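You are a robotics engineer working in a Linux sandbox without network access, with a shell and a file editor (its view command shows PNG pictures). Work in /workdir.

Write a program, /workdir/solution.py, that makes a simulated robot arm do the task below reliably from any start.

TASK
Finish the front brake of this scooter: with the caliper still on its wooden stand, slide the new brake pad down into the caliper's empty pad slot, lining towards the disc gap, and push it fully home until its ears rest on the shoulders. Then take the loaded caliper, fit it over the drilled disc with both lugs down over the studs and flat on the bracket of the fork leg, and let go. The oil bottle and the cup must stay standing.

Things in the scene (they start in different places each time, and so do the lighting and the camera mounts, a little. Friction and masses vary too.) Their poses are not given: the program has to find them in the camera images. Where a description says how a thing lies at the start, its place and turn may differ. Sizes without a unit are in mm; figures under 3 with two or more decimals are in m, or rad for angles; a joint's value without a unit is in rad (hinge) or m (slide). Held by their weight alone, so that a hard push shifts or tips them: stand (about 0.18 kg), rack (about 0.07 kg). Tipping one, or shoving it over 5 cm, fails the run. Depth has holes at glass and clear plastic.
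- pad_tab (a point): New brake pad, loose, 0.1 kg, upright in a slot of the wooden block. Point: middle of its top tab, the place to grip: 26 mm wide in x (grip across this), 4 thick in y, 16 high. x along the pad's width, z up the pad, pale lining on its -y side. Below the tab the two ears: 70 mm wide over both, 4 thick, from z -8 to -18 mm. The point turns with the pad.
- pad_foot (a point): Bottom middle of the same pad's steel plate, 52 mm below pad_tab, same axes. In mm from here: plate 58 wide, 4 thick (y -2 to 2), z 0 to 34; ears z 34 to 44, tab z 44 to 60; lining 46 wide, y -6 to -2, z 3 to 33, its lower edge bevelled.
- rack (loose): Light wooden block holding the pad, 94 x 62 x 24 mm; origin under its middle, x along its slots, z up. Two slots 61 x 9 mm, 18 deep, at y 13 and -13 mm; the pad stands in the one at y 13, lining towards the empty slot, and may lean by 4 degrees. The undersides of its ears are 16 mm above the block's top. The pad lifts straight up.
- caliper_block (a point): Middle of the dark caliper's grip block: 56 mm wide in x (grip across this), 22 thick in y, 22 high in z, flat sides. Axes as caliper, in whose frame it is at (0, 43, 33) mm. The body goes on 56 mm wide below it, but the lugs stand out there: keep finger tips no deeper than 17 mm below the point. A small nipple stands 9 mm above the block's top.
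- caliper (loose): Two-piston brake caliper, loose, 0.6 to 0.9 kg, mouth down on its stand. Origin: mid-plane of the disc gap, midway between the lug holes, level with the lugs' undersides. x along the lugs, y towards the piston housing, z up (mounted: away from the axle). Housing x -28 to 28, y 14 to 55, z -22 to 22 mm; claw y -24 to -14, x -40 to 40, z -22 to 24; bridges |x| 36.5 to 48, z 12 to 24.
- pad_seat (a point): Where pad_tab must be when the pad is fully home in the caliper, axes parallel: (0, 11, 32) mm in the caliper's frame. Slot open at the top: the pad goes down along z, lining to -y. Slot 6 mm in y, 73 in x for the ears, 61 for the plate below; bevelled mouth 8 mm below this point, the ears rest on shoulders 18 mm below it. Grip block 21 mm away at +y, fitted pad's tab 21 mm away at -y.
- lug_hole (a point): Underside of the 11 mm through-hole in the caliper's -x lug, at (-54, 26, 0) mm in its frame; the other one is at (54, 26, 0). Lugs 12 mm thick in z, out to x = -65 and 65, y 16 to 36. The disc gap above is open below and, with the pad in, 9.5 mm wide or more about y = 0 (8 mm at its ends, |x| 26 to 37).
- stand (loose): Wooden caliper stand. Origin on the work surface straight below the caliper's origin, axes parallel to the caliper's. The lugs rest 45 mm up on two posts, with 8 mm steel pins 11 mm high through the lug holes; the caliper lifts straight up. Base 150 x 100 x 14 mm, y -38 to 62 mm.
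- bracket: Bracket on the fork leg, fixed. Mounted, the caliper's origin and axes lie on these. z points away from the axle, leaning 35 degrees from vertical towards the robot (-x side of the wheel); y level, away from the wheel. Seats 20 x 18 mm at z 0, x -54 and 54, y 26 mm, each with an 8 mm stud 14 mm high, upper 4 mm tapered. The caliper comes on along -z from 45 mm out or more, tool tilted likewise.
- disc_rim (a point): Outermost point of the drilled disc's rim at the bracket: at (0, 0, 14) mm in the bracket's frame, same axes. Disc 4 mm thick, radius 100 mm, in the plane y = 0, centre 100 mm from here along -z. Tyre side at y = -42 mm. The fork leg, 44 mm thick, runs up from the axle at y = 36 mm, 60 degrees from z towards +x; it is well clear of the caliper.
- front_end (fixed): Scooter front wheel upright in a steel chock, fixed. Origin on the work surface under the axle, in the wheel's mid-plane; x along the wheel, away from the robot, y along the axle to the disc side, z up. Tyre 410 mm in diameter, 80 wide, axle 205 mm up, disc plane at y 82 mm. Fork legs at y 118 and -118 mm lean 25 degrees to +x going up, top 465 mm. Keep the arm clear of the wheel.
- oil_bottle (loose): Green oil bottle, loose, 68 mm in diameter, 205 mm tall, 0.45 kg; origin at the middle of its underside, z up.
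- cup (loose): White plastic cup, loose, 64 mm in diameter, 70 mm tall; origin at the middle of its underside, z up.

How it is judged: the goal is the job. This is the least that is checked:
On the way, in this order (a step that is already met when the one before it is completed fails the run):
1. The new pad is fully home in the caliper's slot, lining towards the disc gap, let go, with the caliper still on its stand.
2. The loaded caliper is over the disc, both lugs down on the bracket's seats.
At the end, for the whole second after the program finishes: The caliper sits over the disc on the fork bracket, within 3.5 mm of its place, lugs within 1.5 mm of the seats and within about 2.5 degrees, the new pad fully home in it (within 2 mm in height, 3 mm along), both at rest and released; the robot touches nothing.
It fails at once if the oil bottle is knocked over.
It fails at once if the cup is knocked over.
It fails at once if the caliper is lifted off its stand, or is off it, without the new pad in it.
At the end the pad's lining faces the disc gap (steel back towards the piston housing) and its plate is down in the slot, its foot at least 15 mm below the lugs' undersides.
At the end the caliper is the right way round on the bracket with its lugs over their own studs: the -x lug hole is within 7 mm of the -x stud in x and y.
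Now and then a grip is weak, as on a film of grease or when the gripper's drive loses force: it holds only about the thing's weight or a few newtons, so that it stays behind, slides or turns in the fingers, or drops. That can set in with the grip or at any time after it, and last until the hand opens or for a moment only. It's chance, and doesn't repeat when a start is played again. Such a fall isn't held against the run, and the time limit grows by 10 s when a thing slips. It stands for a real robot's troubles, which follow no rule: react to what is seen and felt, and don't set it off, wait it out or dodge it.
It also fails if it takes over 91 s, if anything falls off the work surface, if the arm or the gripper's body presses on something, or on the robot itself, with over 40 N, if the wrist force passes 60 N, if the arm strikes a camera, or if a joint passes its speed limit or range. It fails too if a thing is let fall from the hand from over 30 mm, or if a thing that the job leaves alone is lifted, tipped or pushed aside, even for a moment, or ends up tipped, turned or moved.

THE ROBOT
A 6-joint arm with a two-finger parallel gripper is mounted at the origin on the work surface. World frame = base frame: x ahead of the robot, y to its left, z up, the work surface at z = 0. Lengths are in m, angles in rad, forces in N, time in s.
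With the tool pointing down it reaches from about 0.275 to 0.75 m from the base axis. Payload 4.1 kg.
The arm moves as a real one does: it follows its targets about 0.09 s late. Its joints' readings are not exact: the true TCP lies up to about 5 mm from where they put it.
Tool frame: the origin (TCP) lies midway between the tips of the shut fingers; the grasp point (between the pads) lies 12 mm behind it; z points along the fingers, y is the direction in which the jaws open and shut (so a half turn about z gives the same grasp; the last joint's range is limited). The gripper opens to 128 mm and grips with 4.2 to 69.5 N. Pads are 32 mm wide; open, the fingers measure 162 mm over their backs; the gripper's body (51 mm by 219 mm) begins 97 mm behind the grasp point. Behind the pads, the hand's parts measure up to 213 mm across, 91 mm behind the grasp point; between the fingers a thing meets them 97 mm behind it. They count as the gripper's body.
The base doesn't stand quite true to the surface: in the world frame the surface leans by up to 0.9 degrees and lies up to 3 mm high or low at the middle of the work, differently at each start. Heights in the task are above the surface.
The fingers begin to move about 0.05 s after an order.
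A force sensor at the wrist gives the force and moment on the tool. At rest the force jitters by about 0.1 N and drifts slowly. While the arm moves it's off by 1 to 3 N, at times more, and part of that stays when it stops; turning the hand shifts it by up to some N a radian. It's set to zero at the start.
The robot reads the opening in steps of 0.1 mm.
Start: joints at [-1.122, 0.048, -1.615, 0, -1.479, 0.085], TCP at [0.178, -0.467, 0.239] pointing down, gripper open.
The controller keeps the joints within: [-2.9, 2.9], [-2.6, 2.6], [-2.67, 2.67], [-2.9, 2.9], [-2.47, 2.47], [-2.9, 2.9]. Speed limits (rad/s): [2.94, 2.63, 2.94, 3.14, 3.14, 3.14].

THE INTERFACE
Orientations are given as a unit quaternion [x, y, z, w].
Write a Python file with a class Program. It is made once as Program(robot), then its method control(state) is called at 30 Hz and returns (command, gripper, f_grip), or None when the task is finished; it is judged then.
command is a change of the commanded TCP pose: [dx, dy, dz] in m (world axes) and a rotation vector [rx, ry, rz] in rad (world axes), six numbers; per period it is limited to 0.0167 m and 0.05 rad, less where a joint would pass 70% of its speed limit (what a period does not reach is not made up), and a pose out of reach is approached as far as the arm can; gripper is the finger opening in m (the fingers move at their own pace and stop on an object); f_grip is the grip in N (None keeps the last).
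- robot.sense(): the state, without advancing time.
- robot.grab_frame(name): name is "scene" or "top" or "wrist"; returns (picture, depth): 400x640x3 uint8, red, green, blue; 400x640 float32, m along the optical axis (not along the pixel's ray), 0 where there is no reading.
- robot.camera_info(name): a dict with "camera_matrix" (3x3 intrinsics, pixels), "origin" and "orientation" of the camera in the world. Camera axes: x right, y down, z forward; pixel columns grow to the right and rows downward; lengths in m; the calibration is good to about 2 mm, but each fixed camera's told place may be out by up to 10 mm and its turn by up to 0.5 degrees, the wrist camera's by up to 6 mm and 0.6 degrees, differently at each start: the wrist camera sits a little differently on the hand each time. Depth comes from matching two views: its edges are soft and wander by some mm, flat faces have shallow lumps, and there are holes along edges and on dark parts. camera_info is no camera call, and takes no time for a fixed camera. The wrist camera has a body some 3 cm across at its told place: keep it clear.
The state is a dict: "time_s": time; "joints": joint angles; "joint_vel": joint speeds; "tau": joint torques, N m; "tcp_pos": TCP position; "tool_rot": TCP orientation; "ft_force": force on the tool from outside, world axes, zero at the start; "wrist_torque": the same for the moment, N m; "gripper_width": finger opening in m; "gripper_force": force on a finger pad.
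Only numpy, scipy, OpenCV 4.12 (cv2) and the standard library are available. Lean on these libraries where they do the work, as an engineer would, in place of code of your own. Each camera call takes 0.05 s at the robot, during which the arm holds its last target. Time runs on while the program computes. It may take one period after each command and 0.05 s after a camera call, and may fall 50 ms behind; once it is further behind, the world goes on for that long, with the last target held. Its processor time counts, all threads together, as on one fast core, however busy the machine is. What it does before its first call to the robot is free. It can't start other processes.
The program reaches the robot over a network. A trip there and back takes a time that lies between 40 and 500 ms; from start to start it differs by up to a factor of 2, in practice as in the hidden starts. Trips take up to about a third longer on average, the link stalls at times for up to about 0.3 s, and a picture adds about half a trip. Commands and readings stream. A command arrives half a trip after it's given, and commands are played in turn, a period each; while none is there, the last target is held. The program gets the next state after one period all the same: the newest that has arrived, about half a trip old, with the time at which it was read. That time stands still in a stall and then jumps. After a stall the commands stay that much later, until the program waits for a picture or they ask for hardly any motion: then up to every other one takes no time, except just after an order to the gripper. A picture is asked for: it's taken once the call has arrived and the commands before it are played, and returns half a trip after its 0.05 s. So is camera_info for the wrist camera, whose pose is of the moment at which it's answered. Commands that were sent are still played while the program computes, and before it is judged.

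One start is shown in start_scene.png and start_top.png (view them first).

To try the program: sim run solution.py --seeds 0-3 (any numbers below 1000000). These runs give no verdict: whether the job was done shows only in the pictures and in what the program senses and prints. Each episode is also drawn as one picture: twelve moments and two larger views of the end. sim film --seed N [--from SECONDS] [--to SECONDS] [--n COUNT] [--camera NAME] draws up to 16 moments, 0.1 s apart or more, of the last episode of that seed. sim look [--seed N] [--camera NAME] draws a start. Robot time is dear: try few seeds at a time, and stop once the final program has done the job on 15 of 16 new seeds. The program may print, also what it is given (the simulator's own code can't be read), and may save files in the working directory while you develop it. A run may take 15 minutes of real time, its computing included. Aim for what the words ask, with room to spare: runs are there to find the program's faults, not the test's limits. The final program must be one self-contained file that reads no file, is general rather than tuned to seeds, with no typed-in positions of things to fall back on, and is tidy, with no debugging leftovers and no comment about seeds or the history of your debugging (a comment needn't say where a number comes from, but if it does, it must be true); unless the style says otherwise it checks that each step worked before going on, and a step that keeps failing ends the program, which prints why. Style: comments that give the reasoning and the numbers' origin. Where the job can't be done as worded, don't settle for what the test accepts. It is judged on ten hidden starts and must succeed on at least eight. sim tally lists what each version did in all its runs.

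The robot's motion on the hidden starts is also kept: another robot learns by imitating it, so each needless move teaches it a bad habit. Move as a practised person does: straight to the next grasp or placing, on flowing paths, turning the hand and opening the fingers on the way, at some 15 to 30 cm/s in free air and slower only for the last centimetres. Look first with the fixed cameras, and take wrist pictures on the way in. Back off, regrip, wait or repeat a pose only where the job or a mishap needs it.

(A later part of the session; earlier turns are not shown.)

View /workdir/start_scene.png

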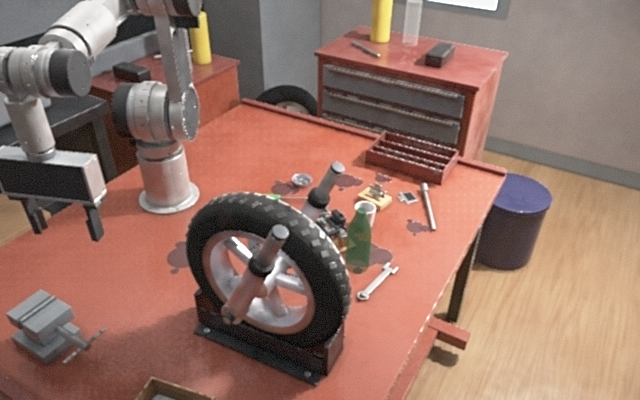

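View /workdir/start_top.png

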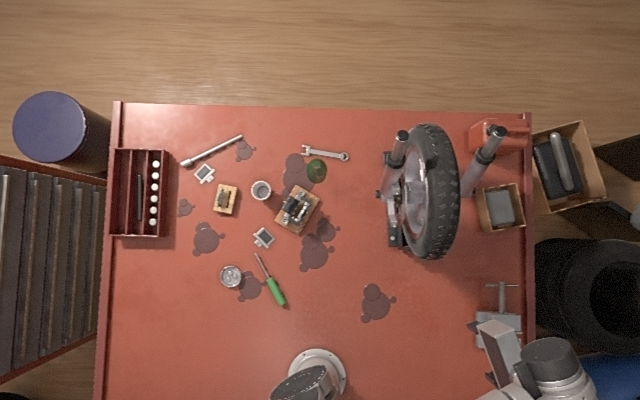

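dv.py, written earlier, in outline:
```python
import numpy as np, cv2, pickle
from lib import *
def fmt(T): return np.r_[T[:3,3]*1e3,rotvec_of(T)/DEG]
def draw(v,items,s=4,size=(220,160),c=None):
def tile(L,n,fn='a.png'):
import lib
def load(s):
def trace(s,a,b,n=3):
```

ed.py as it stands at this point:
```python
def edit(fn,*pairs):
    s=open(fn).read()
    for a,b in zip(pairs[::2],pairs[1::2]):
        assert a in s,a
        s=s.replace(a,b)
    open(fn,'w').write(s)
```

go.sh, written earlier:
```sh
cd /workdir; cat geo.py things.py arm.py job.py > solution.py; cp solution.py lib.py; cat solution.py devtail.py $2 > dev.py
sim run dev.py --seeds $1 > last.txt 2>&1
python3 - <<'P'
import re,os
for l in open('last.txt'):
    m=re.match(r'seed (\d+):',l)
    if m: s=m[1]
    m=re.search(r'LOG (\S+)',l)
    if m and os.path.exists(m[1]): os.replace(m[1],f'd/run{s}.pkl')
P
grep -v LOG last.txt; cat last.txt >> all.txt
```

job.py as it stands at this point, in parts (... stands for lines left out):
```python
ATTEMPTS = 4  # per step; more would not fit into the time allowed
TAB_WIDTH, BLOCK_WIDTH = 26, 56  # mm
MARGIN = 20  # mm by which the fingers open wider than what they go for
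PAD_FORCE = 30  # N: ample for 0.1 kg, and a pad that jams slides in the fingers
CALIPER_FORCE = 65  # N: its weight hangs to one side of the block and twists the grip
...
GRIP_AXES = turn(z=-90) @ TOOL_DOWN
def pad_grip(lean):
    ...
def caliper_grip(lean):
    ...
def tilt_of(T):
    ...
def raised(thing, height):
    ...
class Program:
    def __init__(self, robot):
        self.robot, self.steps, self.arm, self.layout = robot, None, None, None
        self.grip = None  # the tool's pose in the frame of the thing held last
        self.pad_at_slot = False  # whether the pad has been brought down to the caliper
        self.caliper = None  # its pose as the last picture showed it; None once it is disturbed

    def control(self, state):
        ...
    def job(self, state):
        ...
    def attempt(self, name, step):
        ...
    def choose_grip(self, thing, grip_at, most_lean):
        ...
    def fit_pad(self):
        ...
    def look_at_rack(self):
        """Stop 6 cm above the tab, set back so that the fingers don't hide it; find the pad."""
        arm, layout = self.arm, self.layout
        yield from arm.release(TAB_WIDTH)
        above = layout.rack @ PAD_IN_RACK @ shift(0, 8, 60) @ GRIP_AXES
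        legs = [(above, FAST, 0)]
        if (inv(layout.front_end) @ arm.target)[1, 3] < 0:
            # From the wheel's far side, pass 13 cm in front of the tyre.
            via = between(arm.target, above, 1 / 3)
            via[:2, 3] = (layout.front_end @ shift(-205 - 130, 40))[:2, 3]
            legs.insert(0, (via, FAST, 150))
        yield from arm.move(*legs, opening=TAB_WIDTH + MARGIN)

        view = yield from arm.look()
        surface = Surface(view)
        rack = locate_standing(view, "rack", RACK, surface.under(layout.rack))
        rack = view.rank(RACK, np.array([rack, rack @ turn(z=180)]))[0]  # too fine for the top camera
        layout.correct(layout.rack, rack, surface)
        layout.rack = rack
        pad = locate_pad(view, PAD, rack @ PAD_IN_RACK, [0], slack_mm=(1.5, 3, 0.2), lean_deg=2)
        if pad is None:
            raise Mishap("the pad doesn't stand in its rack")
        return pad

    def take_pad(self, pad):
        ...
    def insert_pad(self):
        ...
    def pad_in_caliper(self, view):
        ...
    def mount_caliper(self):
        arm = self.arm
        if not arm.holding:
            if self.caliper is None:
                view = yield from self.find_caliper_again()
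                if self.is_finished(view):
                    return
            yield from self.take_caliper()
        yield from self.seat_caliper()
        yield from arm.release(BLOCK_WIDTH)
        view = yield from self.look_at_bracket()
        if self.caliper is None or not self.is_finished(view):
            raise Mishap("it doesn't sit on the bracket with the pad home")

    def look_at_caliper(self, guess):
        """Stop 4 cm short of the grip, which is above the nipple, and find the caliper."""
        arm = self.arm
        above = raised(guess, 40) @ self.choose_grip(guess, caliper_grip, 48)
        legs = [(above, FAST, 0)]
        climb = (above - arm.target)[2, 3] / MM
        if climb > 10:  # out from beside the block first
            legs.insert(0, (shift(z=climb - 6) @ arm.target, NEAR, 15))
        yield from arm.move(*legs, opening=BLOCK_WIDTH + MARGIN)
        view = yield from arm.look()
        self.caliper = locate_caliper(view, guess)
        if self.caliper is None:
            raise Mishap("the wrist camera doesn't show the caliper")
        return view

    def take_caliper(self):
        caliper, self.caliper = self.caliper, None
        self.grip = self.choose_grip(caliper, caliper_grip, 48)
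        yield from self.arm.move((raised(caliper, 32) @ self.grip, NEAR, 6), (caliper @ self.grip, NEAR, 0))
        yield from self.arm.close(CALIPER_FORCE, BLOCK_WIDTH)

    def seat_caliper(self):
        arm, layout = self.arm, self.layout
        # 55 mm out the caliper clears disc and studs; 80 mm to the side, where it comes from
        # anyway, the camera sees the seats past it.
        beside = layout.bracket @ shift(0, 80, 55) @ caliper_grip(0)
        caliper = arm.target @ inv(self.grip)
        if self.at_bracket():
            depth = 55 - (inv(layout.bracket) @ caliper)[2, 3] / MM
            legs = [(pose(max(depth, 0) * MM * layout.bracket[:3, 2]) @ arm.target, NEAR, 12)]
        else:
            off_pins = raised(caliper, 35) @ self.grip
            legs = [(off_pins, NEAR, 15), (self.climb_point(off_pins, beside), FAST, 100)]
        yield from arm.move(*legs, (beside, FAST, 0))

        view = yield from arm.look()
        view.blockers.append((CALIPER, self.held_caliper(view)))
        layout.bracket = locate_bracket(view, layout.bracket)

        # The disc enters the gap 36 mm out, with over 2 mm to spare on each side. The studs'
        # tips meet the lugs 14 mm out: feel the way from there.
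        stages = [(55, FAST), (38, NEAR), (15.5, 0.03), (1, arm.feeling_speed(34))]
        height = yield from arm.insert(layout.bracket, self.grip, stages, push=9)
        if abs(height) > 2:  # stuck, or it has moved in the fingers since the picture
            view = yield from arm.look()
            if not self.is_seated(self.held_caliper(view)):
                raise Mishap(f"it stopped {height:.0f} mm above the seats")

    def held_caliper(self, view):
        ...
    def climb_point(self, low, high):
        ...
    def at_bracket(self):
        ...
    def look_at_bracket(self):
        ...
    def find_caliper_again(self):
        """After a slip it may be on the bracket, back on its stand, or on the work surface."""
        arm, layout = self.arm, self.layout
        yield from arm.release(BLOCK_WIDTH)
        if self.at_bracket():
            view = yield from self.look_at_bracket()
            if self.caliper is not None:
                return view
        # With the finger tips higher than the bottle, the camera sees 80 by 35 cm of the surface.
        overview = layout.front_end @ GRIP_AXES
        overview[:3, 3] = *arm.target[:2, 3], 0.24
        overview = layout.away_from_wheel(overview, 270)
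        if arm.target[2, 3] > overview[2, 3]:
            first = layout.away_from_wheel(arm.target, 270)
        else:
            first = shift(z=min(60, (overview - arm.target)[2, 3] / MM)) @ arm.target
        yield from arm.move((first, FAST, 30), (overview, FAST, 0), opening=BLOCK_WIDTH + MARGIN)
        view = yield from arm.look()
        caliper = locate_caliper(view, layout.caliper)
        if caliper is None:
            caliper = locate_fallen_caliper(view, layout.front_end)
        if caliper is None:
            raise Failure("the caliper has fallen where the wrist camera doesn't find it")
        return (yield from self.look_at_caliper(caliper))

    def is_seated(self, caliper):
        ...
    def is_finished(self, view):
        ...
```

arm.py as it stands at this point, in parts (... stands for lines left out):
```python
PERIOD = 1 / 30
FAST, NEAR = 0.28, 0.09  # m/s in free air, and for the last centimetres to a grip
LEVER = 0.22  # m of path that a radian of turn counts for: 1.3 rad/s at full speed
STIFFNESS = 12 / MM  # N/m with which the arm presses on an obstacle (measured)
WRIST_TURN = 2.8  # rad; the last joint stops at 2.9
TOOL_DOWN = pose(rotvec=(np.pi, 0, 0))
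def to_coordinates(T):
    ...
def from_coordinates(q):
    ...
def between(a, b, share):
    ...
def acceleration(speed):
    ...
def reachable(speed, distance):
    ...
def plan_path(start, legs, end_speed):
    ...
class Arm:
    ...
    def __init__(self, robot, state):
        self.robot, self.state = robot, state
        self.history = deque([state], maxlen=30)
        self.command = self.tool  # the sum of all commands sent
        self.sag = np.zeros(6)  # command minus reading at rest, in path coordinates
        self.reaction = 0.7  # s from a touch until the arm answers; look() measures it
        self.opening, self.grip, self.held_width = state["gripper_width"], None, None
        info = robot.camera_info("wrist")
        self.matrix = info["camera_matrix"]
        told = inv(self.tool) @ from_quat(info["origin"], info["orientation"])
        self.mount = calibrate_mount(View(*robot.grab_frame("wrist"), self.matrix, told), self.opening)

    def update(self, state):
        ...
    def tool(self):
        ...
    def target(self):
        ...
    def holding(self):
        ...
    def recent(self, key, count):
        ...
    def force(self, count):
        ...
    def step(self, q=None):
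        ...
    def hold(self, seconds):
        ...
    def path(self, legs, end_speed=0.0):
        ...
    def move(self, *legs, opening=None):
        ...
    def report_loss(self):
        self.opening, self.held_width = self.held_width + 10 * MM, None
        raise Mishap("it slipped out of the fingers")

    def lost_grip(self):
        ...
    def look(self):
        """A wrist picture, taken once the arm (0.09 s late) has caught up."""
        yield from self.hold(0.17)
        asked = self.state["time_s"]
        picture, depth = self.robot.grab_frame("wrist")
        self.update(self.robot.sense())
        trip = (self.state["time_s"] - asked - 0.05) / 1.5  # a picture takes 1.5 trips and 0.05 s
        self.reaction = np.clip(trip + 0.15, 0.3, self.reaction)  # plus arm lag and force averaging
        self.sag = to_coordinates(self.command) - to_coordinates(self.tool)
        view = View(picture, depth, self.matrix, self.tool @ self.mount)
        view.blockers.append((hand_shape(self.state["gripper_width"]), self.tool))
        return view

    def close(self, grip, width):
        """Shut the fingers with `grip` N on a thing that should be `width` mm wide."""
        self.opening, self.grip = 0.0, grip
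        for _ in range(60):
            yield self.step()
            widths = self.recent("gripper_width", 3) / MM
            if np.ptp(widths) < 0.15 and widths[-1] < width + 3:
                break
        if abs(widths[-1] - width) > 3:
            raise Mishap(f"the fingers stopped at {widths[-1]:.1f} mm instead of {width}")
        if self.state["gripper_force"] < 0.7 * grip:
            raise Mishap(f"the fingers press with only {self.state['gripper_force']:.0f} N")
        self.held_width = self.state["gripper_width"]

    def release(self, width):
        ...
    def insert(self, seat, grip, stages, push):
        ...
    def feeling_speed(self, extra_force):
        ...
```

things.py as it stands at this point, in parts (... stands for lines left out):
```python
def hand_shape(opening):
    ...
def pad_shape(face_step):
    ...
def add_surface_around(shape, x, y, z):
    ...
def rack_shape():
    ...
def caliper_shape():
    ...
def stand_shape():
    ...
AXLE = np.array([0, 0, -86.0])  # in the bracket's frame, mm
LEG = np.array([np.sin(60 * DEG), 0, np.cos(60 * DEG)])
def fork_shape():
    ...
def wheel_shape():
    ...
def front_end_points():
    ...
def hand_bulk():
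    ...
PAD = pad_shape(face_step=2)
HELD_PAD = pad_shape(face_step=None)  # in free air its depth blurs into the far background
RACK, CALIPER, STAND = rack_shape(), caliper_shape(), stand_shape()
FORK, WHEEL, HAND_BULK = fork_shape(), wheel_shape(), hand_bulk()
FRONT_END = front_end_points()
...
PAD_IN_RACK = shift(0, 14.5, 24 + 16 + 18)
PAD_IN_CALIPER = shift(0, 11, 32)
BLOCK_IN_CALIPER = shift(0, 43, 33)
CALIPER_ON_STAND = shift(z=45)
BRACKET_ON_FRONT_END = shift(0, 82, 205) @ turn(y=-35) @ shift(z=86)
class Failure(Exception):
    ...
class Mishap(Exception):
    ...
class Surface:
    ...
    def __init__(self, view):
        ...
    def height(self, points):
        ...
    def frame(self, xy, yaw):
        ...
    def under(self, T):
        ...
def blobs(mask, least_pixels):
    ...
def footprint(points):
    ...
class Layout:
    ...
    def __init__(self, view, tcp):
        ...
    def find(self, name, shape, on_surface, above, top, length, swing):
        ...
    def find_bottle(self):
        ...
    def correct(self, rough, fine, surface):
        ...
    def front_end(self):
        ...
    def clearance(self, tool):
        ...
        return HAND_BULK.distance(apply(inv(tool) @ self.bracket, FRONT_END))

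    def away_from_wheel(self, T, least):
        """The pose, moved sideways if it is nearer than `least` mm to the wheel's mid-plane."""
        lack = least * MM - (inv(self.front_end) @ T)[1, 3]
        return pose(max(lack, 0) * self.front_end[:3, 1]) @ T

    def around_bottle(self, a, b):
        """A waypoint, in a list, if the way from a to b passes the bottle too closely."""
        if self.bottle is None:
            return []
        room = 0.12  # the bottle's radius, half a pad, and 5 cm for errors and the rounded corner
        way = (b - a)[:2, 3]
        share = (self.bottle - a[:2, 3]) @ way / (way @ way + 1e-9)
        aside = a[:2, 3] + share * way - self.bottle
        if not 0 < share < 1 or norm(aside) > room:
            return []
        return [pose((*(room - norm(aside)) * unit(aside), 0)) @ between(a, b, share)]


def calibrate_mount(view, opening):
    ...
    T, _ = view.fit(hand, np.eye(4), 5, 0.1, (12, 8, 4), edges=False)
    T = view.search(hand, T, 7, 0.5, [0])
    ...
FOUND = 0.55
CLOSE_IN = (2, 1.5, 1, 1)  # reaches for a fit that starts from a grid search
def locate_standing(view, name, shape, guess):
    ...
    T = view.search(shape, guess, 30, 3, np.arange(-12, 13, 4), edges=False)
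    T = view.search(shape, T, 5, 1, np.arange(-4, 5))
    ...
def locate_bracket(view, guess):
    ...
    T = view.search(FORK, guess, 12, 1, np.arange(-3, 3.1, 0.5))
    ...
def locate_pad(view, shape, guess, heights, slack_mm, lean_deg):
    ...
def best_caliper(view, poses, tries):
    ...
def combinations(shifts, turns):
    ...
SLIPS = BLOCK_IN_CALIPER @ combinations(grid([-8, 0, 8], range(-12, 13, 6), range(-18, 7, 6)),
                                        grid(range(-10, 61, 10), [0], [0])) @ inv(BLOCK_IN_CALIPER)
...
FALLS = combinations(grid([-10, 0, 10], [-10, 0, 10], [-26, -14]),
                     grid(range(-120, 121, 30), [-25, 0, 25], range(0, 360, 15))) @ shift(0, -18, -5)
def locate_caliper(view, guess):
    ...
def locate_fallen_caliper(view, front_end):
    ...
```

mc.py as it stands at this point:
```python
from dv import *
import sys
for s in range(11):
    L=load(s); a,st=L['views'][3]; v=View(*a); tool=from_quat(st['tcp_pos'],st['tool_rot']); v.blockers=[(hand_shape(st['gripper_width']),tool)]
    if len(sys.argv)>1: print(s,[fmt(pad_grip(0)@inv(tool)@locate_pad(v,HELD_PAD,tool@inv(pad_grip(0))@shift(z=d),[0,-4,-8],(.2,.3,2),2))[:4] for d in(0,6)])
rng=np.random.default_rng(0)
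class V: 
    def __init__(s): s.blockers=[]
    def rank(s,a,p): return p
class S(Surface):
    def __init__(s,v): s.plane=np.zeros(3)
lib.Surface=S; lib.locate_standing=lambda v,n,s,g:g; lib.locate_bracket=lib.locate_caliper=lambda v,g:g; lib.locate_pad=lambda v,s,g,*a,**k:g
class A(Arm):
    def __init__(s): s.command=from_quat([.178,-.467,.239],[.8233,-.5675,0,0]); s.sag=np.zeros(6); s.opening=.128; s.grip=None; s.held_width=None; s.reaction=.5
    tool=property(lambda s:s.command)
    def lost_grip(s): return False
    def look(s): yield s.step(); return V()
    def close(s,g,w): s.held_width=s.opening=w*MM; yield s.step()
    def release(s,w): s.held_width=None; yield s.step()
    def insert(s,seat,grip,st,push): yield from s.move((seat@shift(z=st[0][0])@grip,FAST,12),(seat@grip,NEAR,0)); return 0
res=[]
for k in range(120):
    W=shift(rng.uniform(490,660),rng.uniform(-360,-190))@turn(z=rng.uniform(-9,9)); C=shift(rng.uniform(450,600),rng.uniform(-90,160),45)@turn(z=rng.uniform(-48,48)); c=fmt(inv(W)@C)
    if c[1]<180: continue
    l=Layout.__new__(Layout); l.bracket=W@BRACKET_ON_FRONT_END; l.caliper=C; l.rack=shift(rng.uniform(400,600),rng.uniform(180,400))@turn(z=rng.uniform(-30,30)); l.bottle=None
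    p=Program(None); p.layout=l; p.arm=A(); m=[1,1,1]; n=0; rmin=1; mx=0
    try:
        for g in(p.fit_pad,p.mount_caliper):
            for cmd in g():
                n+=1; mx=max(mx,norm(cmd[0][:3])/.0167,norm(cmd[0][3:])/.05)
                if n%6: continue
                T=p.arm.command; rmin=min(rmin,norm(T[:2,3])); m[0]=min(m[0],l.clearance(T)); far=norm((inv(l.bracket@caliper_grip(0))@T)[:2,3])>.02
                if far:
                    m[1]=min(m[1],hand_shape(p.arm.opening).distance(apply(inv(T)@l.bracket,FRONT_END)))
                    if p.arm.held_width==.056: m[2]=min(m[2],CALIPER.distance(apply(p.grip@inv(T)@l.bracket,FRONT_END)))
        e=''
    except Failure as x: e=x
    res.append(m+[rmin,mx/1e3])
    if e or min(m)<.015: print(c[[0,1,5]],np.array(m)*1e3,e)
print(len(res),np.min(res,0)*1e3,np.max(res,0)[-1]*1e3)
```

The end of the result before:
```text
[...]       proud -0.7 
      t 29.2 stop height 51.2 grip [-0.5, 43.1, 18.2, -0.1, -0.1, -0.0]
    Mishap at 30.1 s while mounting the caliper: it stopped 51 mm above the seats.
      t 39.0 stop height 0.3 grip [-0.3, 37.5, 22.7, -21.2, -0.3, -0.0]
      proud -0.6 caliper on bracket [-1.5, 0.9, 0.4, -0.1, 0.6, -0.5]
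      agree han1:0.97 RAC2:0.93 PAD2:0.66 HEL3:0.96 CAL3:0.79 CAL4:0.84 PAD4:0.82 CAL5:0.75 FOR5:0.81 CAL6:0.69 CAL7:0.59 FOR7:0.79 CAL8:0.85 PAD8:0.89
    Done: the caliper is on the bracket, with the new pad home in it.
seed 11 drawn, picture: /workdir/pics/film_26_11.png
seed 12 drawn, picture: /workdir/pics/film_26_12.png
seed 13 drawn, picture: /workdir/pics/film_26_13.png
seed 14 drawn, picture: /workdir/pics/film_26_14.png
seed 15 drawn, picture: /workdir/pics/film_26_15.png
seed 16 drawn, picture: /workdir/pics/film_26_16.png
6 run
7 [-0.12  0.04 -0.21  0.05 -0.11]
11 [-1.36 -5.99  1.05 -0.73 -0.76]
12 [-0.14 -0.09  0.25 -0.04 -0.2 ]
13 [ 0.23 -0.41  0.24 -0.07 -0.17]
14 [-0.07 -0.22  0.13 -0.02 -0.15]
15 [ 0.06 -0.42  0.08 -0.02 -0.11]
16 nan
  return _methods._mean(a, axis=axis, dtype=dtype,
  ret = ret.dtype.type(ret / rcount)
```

```bash
cd /workdir; cat > t14.py <<'E'
from dv import *
trace(16,27,29.8,2); print(); trace(11,23.3,25.3,3)
show(16,ids=[5,6,7,8]); show(11,'b.png',1.5,(640,320),ids=[4,5,6,7])
for s in(7,12,13,14,15,16,11):
    L=load(s); i=[f for f in L['fits'] if f[1]=='FORK'][0][0]; s0=L['views'][i][1]
    S=[x[0] for x in L['states'] if s0['time_s']<=x[0]['time_s']<s0['time_s']+(2.6 if s!=16 else 1.1)]
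    R=Rotation.from_quat([x['tool_rot'] for x in S]).inv(); F=R.apply([x['ft_force'] for x in S]); M=R.apply([x['wrist_torque'] for x in S])
    print(s,np.polyfit(F[:,1],M[:,0],1),np.polyfit(F[:,0],M[:,1],1),[ (k,(np.abs(np.convolve(M[:,1]-k*F[:,0]-(M[:3,1]-k*F[:3,0]).mean(),np.ones(3)/3,'valid')).max()*1e3).round()) for k in(0,.05,.1,.2)])
E
python3 t14.py
```

View /workdir/a.png

View /workdir/b.png

```text
27.57 [ 474.  -124.1  339.7] lead [-0.  -0.4 -0.1] F [-4.9 -0.  -6.9] M [ 0.09  2.02 -0.05] w 55.7 g 65.0
27.64 [ 474.  -124.1  339.8] lead [-0.2 -1.4 -0.1] F [-5.   0.2 -7.1] M [ 0.08  2.   -0.05] w 55.7 g 65.0
27.69 [ 474.  -124.1  339.8] lead [-0.3 -3.3  0. ] F [-5.1 -0.  -7.1] M [ 0.08  2.01 -0.06] w 55.7 g 65.0
27.76 [ 474.  -124.1  339.8] lead [-0.5 -6.8  0.2] F [-5.1  0.1 -7. ] M [ 0.08  2.03 -0.05] w 55.7 g 65.0
27.82 [ 474.  -124.1  339.8] lead [ -0.9 -12.5   0.5] F [-5.   0.1 -7.1] M [ 0.09  2.01 -0.06] w 55.7 g 65.0
27.91 [ 474.  -124.1  339.8] lead [ -1.5 -21.9   1. ] F [-5.1  0.2 -7. ] M [ 0.08  2.01 -0.05] w 55.7 g 65.0
27.98 [ 474.  -124.1  339.8] lead [ -2.4 -35.8   1.8] F [-5.1  0.2 -7.1] M [ 0.09  2.   -0.06] w 55.7 g 65.0
28.03 [ 474.  -124.1  339.8] lead [ -3.2 -48.8   2.5] F [-5.2  0.2 -7. ] M [ 0.11  2.01 -0.05] w 55.7 g 65.0
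28.10 [ 474.  -124.3  339.8] lead [ -3.8 -58.9   3. ] F [-5.   0.3 -7.4] M [ 0.1   2.02 -0.05] w 55.7 g 65.0
28.17 [ 473.9 -124.8  339.7] lead [ -4.3 -66.5   3.4] F [-5.2  0.6 -7.2] M [ 0.15  2.02 -0.06] w 55.7 g 65.0
28.23 [ 473.8 -126.1  339.8] lead [ -4.7 -71.6   3.7] F [-5.2  0.6 -7.1] M [ 0.19  2.   -0.06] w 55.7 g 65.0
28.30 [ 473.5 -128.5  340. ] lead [ -5.  -74.    3.5] F [-5.1  1.5 -6.9] M [ 0.24  2.02 -0.04] w 55.7 g 65.0
28.37 [ 472.9 -132.7  340.2] lead [ -5.1 -73.2   1.9] F [-5.2  1.6 -7.3] M [ 0.31  2.01 -0.05] w 55.7 g 65.0
28.42 [ 472.3 -137.5  340.4] lead [ -5.2 -70.6  -0.7] F [-5.5  1.8 -7.4] M [ 0.35  1.99 -0.05] w 55.7 g 65.0
28.48 [ 471.  -147.1  340.8] lead [ -4.9 -62.1  -5.1] F [-5.5  2.6 -6.6] M [ 0.47  2.03 -0.03] w 55.7 g 65.0
28.57 [ 468.6 -166.6  341.5] lead [ -3.7 -42.7 -10.7] F [-5.8  0.1 -7.6] M [ 0.04  2.01 -0.04] w 55.7 g 65.0
28.60 [ 467.9 -172.2  341.7] lead [ -3.4 -37.  -14.1] F [-5.3 -1.3 -7.1] M [-0.09  2.02 -0.05] w 55.7 g 65.0
28.67 [ 466.4 -185.1  341.6] lead [ -2.3 -24.  -16.8] F [-5.3 -2.1 -6.3] M [-0.21  2.02 -0.06] w 55.7 g 65.0
28.77 [ 464.6 -198.5  340.6] lead [ -0.7 -10.6 -18.5] F [-5.2 -0.9 -6.8] M [-0.07  2.04 -0.06] w 55.7 g 65.0
28.84 [ 464.  -203.6  340.3] lead [ -0.1  -5.5 -20.4] F [-5.7  0.2 -2. ] M [ 0.23  2.08 -0.02] w 55.7 g 65.0
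28.91 [ 464.1 -206.7  340. ] lead [ -0.1  -2.3 -22. ] F [-4.   2.3 -5. ] M [ 1.03  1.79 -0.05] w 55.7 g 65.0
28.98 [ 465.  -206.8  338.7] lead [ -0.1  -2.3 -22.5] F [-5.  12.   1.2] M [ 3.26  2.01 -0.05] w 55.7 g 65.0
29.00 [ 465.4 -206.7  338. ] lead [-0.  -0.8 -6.7] F [-5.8 15.2  3.1] M [ 4.18  2.14 -0.07] w 55.7 g 65.0
29.04 [ 466.6 -206.4  336.7] lead [-0.1 -0.4  2.4] F [-6.1 21.5  7.7] M [ 5.73  2.2  -0.1 ] w 55.7 g 65.0
29.15 [ 470.3 -204.6  331.9] lead [-0.4 -2.3  8.5] F [-4.1 31.1 13.1] M [ 7.98  1.86 -0.07] w 55.7 g 65.0
29.23 [ 472.3 -203.1  328.3] lead [ 0.  -3.8 12.6] F [-3.4 34.6 14.7] M [ 8.65  1.68 -0.02] w 55.7 g 65.0
29.30 [ 473.2 -202.4  326.6] lead [ 0.2 -4.5 14.5] F [-5.  36.9 16.3] M [ 9.17  2.   -0.07] w 55.7 g 65.0
29.38 [ 474.2 -201.9  325.3] lead [-1.2 -4.6 14.8] F [-6.2 40.2 19.1] M [ 9.97  2.34 -0.14] w 55.7 g 65.0

23.37 [516.7 -41.9  60.4] lead [-0.1 -0.3 -0.3] F [-0.4 -0.1  0.2] M [ 0.03  0.01 -0.01] w 72.6 g 0.0
23.48 [516.7 -41.9  60.3] lead [-0.1 -0.3 -0.3] F [-0.8  0.2 -0.2] M [ 0.08  0.34 -0.05] w 55.7 g 65.0
23.58 [516.7 -41.9  60.3] lead [-0.1 -0.3 -0.1] F [-0.8  0.1  1.1] M [ 0.08  0.19 -0.03] w 55.7 g 65.0
23.69 [516.7 -41.9  60.3] lead [-0.1 -0.3  1.3] F [-0.4 -0.   1.9] M [ 0.02  0.02 -0.1 ] w 55.8 g 38.7
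23.75 [516.7 -41.9  60.3] lead [-0.1 -0.3  5. ] F [-0.4 -0.   2.9] M [ 0.01 -0.   -0.09] w 55.8 g 33.2
23.89 [516.7 -41.9  60.3] lead [-0.1 -0.3 12.8] F [-0.3  0.1  3.1] M [ 0.05 -0.06 -0.1 ] w 55.8 g 32.8
23.99 [516.7 -41.9  60.2] lead [-0.1 -0.3 22. ] F [-0.1  0.2  2.9] M [ 0.04 -0.09 -0.09] w 55.8 g 32.8
24.05 [516.7 -41.9  60.2] lead [-0.3  0.3 36.9] F [ 0.  -0.1  3. ] M [ 0.02 -0.08 -0.09] w 55.8 g 32.8
24.19 [516.6 -41.9  60.2] lead [-1.   2.4 55.9] F [ 0.7  1.5 -2.1] M [ 0.3  -0.29  0.  ] w 55.8 g 32.8
24.29 [514.9 -42.   61.7] lead [-1.3  6.5 80.1] F [ 0.7 -0.4 -3.4] M [ 0.07 -0.38  0.03] w 55.8 g 32.8
24.36 [514.4 -42.   65.2] lead [ -2.3  10.  103.3] F [ 0.7 -0.3 -4. ] M [ 0.01 -0.43  0.02] w 55.8 g 32.8
24.45 [514.7 -42.   73.6] lead [ -3.8  13.  121.4] F [-2.4  0.  -2.6] M [-0.02  0.3  -0.02] w 55.8 g 32.8
24.54 [516.  -42.   84.3] lead [ -5.   15.2 135.7] F [-1.2 -0.  -3.1] M [ 0.02  0.19 -0.01] w 54.9 g 32.5
24.68 [518.6 -40.9 105.6] lead [ -4.2  15.2 131.9] F [ 0.1 -0.3 -0.1] M [ 0.04 -0.04 -0.02] w 6.2 g 0.0
24.77 [518.3 -39.2 118.8] lead [ -1.2  15.7 128.6] F [-0.1 -0.6 -0.2] M [-0.01  0.    0.  ] w 1.0 g 0.0
24.87 [518.  -36.  141.9] lead [  2.9  14.9 109. ] F [-0.7 -1.4 -1.2] M [-0.04  0.05  0.  ] w 0.5 g 0.0
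24.95 [520.1 -33.1 165.9] lead [ 4.4 12.  84.9] F [-0.5 -0.8  0.1] M [-0.03  0.07 -0.  ] w 0.5 g 0.0
25.08 [523.7 -28.7 204. ] lead [ 4.6  6.2 46.8] F [-0.7 -0.4 -0.4] M [-0.05  0.11 -0.01] w 0.5 g 0.0
25.18 [526.3 -26.5 226.6] lead [ 3.   2.  24.4] F [ 0.2 -0.1  1.2] M [-0.04  0.12 -0.02] w 0.5 g 0.0
25.27 [528.  -25.8 243.5] lead [ 0.7 -0.6  7.8] F [ 0.1 -0.5  1.6] M [-0.07  0.13 -0.01] w 0.5 g 0.0
7 [-0.05 -1.82] [ 0.2  -0.25] [(0, np.float64(479.0)), (0.05, np.float64(425.0)), (0.1, np.float64(379.0)), (0.2, np.float64(291.0))]
12 [-0.05 -1.64] [ 0.15 -0.09] [(0, np.float64(275.0)), (0.05, np.float64(196.0)), (0.1, np.float64(118.0)), (0.2, np.float64(113.0))]
13 [-0.09 -1.56] [ 0.15 -0.11] [(0, np.float64(333.0)), (0.05, np.float64(241.0)), (0.1, np.float64(148.0)), (0.2, np.float64(109.0))]
14 [-0.06 -1.54] [ 0.13 -0.1 ] [(0, np.float64(281.0)), (0.05, np.float64(190.0)), (0.1, np.float64(121.0)), (0.2, np.float64(160.0))]
15 [-0.07 -1.54] [ 0.12 -0.09] [(0, np.float64(308.0)), (0.05, np.float64(182.0)), (0.1, np.float64(78.0)), (0.2, np.float64(240.0))]
16 [-0.01 -1.94] [ 0.13 -0.08] [(0, np.float64(222.0)), (0.05, np.float64(136.0)), (0.1, np.float64(50.0)), (0.2, np.float64(124.0))]
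11 [-0.06 -1.69] [ 0.19 -0.15] [(0, np.float64(719.0)), (0.05, np.float64(596.0)), (0.1, np.float64(473.0)), (0.2, np.float64(226.0))]
```

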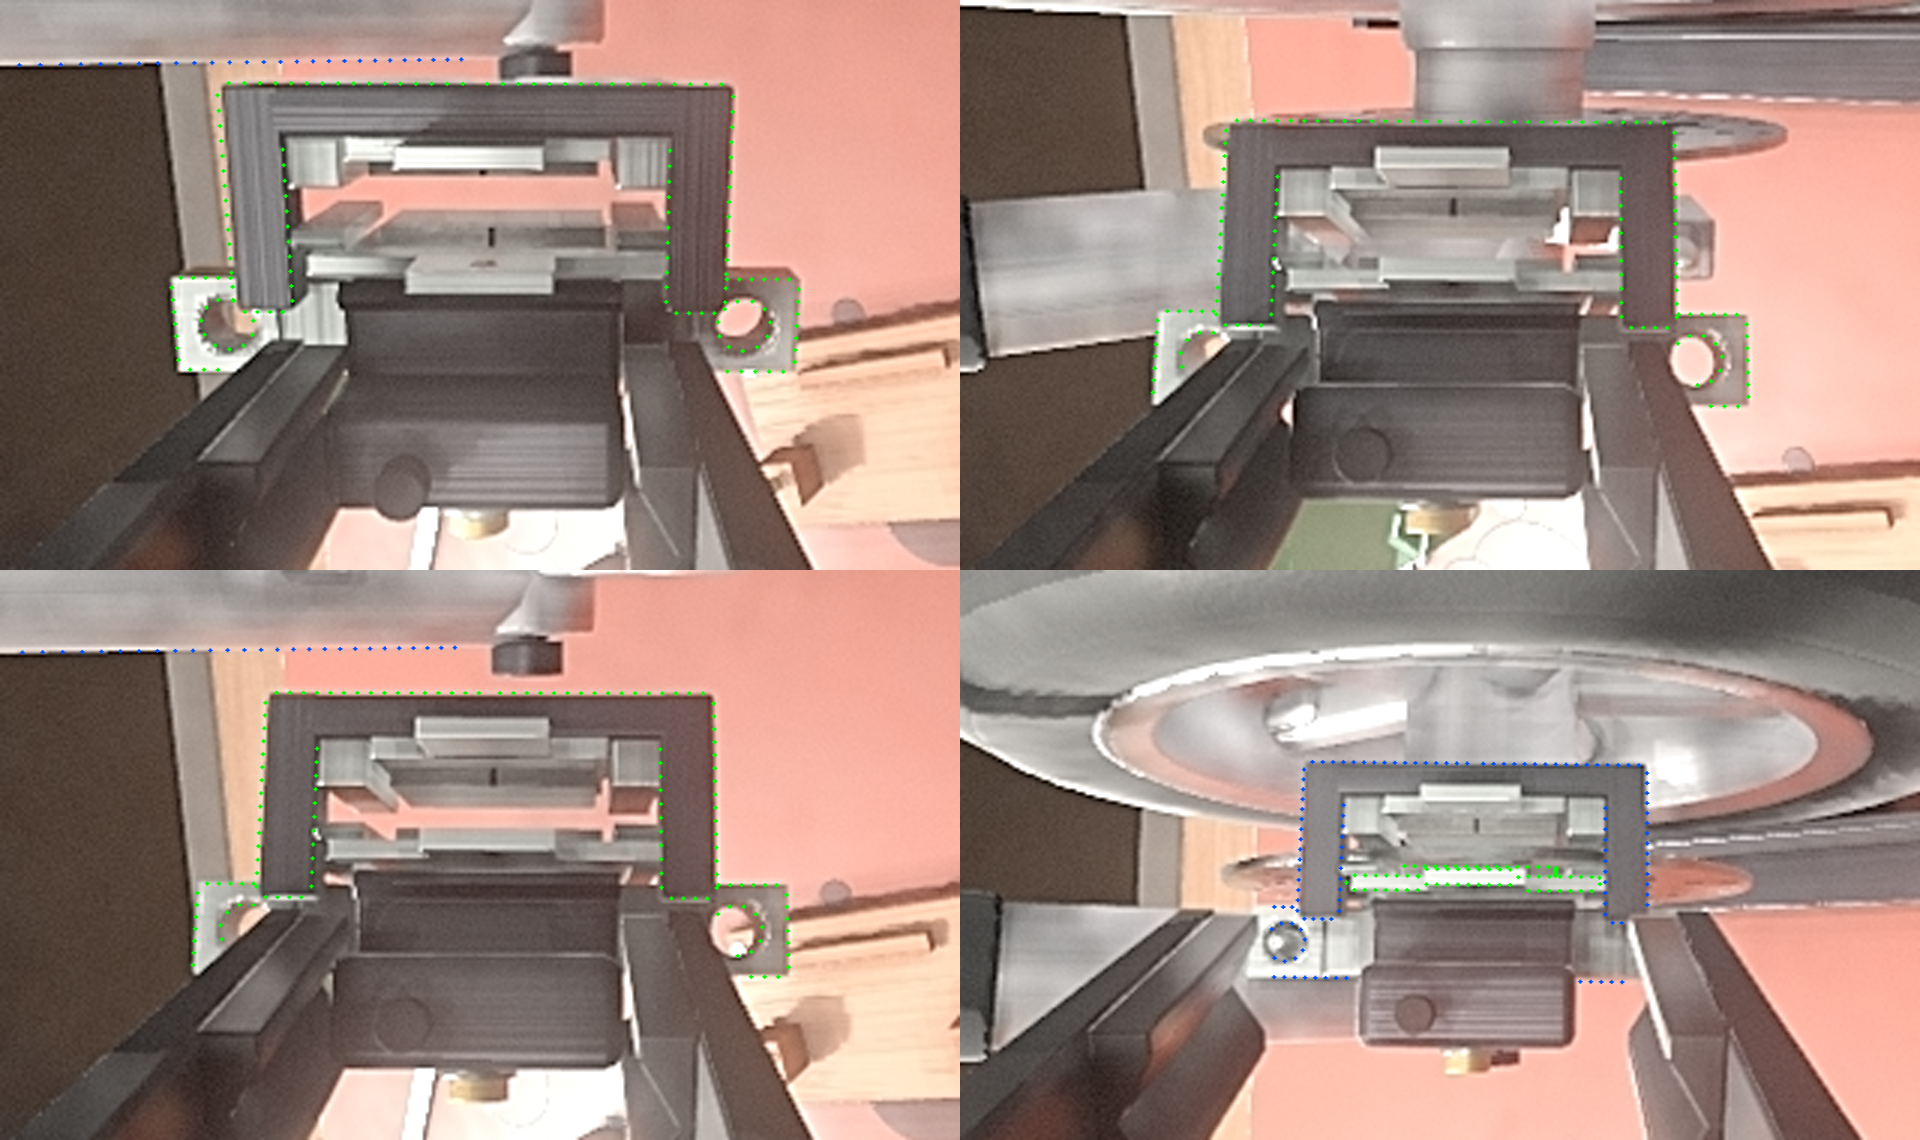

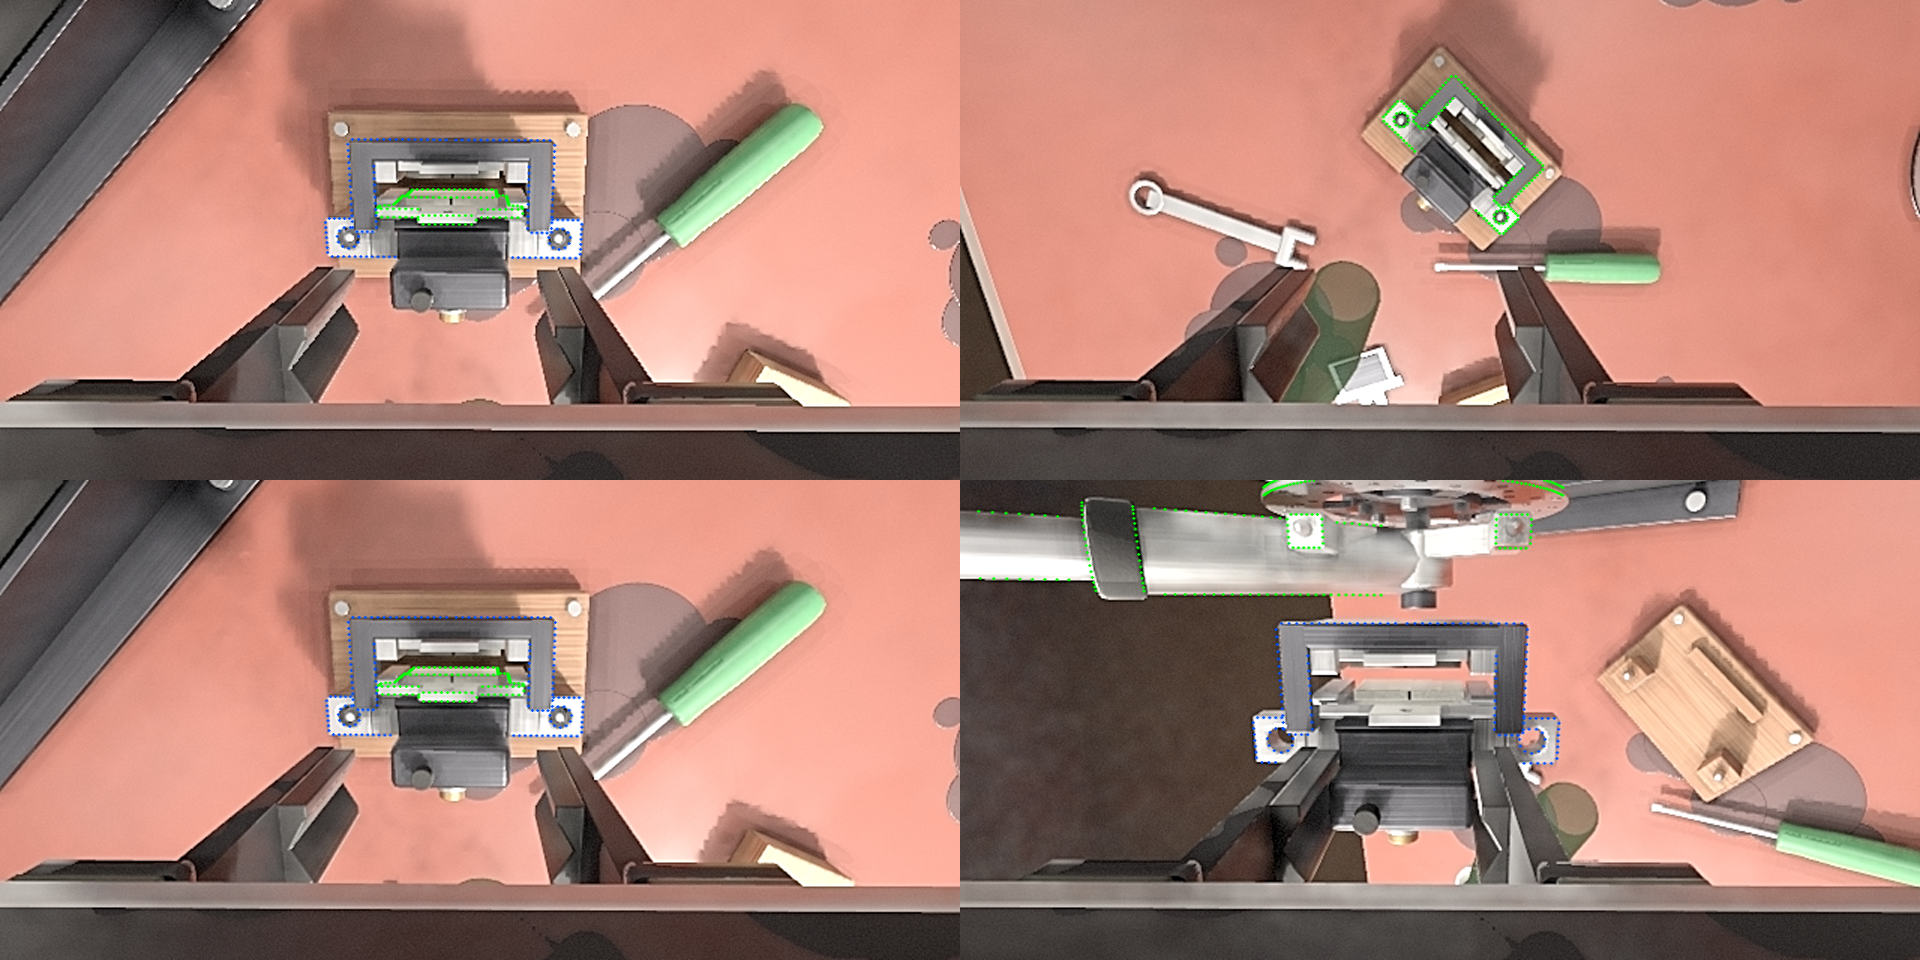

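```bash
cd /workdir; python3 - <<'E'
from ed import edit
edit('job.py','''            # From the wheel's far side, pass 13 cm in front of the tyre.
            via = between(arm.target, above, 1 / 3)
            via[:2, 3] = (layout.front_end @ shift(-205 - 130, 40))[:2, 3]
            legs.insert(0, (via, FAST, 150))
''','''            legs.insert(0, (layout.past_wheel(between(arm.target, above, 0.2)), FAST, 120))
''','(38, NEAR), (15.5, 0.03)','(15.5, 0.03)',
'''        # The disc enters the gap 36 mm out, with over 2 mm to spare on each side. The studs'
''','''        # The disc enters the gap 36 mm out, with 2 mm or more to spare on each side. The studs'
''',
'''    def look_at_caliper(self, guess):
        """Stop 4 cm short of the grip, which is above the nipple, and find the caliper."""''','''    def look_at_caliper(self, guess, short=40):
        """Stop `short` mm before the grip (40 is just above the nipple); find the caliper."""''','raised(guess, 40)','raised(guess, short)',
'''        caliper, self.caliper = self.caliper, None
''','''        caliper = self.taken_from = self.caliper
        self.caliper = None
''',
'''None once it is disturbed
''','''None once it is disturbed
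        self.taken_from = None  # where the caliper was gripped, until it has been sought there
''',
'''        yield from arm.release(BLOCK_WIDTH)
        if self.at_bracket():
''','''        yield from arm.release(BLOCK_WIDTH)
        place, self.taken_from = self.taken_from, None
        if self.at_bracket():
''',
'''                return view
        # With the finger''','''                return view
        elif place is not None and norm((arm.last_held - place @ self.grip)[:3, 3]) < 0.08:
            # It stayed behind. Stop higher than usual, as it may stand on top of the pins.
            return (yield from self.look_at_caliper(place, short=70))
        # With the finger''')
edit('arm.py','''        self.reaction = 0.7''','''        self.last_held = self.tool  # where the fingers last shut on a thing, or lost it
        self.reaction = 0.7''','''        raise Mishap("it slipped''','''        self.last_held = self.tool
        raise Mishap("it slipped''','''        self.opening, self.grip = 0.0, grip
''','''        self.opening, self.grip, self.last_held = 0.0, grip, self.target
''')
edit('things.py','''    def around_bottle(''','''    def past_wheel(self, T):
        """The pose, moved to where the hand crosses the wheel's plane 12 cm off the tyre.

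        That is in front of the tyre, or higher up around it if the gap to the robot is so
        narrow that the gripper's body would come near the shoulder.
        """
        for rise in range(5, 50, 5):
            position = (self.front_end @ shift(0, 10, 205) @ turn(y=rise) @ shift(-205 - 120))[:3, 3]
            if position[0] > 0.25 or norm(position[:2]) > 0.32:
                break
        return pose(position, rotvec_of(T))

    def around_bottle(''')
edit('mc.py','rng.uniform(-360,-190)','rng.uniform(-360,-110)','range(120)','range(200)')
E
cat geo.py things.py arm.py job.py > lib.py; OMP_NUM_THREADS=1 python3 mc.py
cat > inj1.py <<'E'
_c=Program.control
def _control(self,state):
    out=_c(self,state); a=self.arm
    if out and a.holding and a.held_width>.04 and not hasattr(self,'_t') and a.target[2,3]>ZDROP: self._t=state['time_s']
    if out and hasattr(self,'_t') and state['time_s']<self._t+1: out=(out[0],out[1],4.2)
    return out
Program.control=_control
ZDROP=.13
E
sh go.sh 17-18 inj1.py
python3 -c "
from dv import *
O=[]
for s in (11,13):
    L=load(s); i,_,B,_=[f for f in L['fits'] if f[1]=='FORK'][0]; O.append(draw(View(*L['views'][i][0]),[(FORK,B)],4.5,(420,130),(210,95)))
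tile(O,1)"
```

View /workdir/a.png

```text
[ 40.31 196.61  45.08] [13.74 18.87 13.79] 
[ 31.48 195.52  31.6 ] [20.88 27.02 14.67] 
[-91.88 187.29 -49.02] [  42.86   50.23 1000.  ] the hand can't get at the caliper where it lies
158 [ 13.74  17.3   13.79 279.63   0.55] 0.8043083559067361
seed 17: ran (30.34 s, 1.31 s of it while the program computed)
  peaks (forces smoothed over 0.04 s; joint_speed as a share of its limit): {'wrist_N': 17.75, 'joint_speed': 0.36}
  printed:
      t 18.3 stop height -0.4 grip [-0.0, 0.0, -3.8, 0.7, 0.0, -0.0]
      proud -0.8 
    Mishap at 24.7 s while mounting the caliper: it slipped out of the fingers.
    Giving up: the caliper has fallen where the wrist camera doesn't find it.
seed 18: ran (29.17 s, 0.97 s of it while the program computed)
  peaks (forces smoothed over 0.04 s; joint_speed as a share of its limit): {'wrist_N': 16.49, 'joint_speed': 0.34}
  printed:
      t 18.4 stop height -2.2 grip [-0.0, 0.1, -2.3, 0.4, 0.0, 0.1]
      proud -0.1 
    Mishap at 24.3 s while mounting the caliper: it slipped out of the fingers.
    Giving up: the hand can't get at the caliper where it lies.
seed 17 drawn, picture: /workdir/pics/film_28_17.png
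seed 18 drawn, picture: /workdir/pics/film_28_18.png
2 run
```

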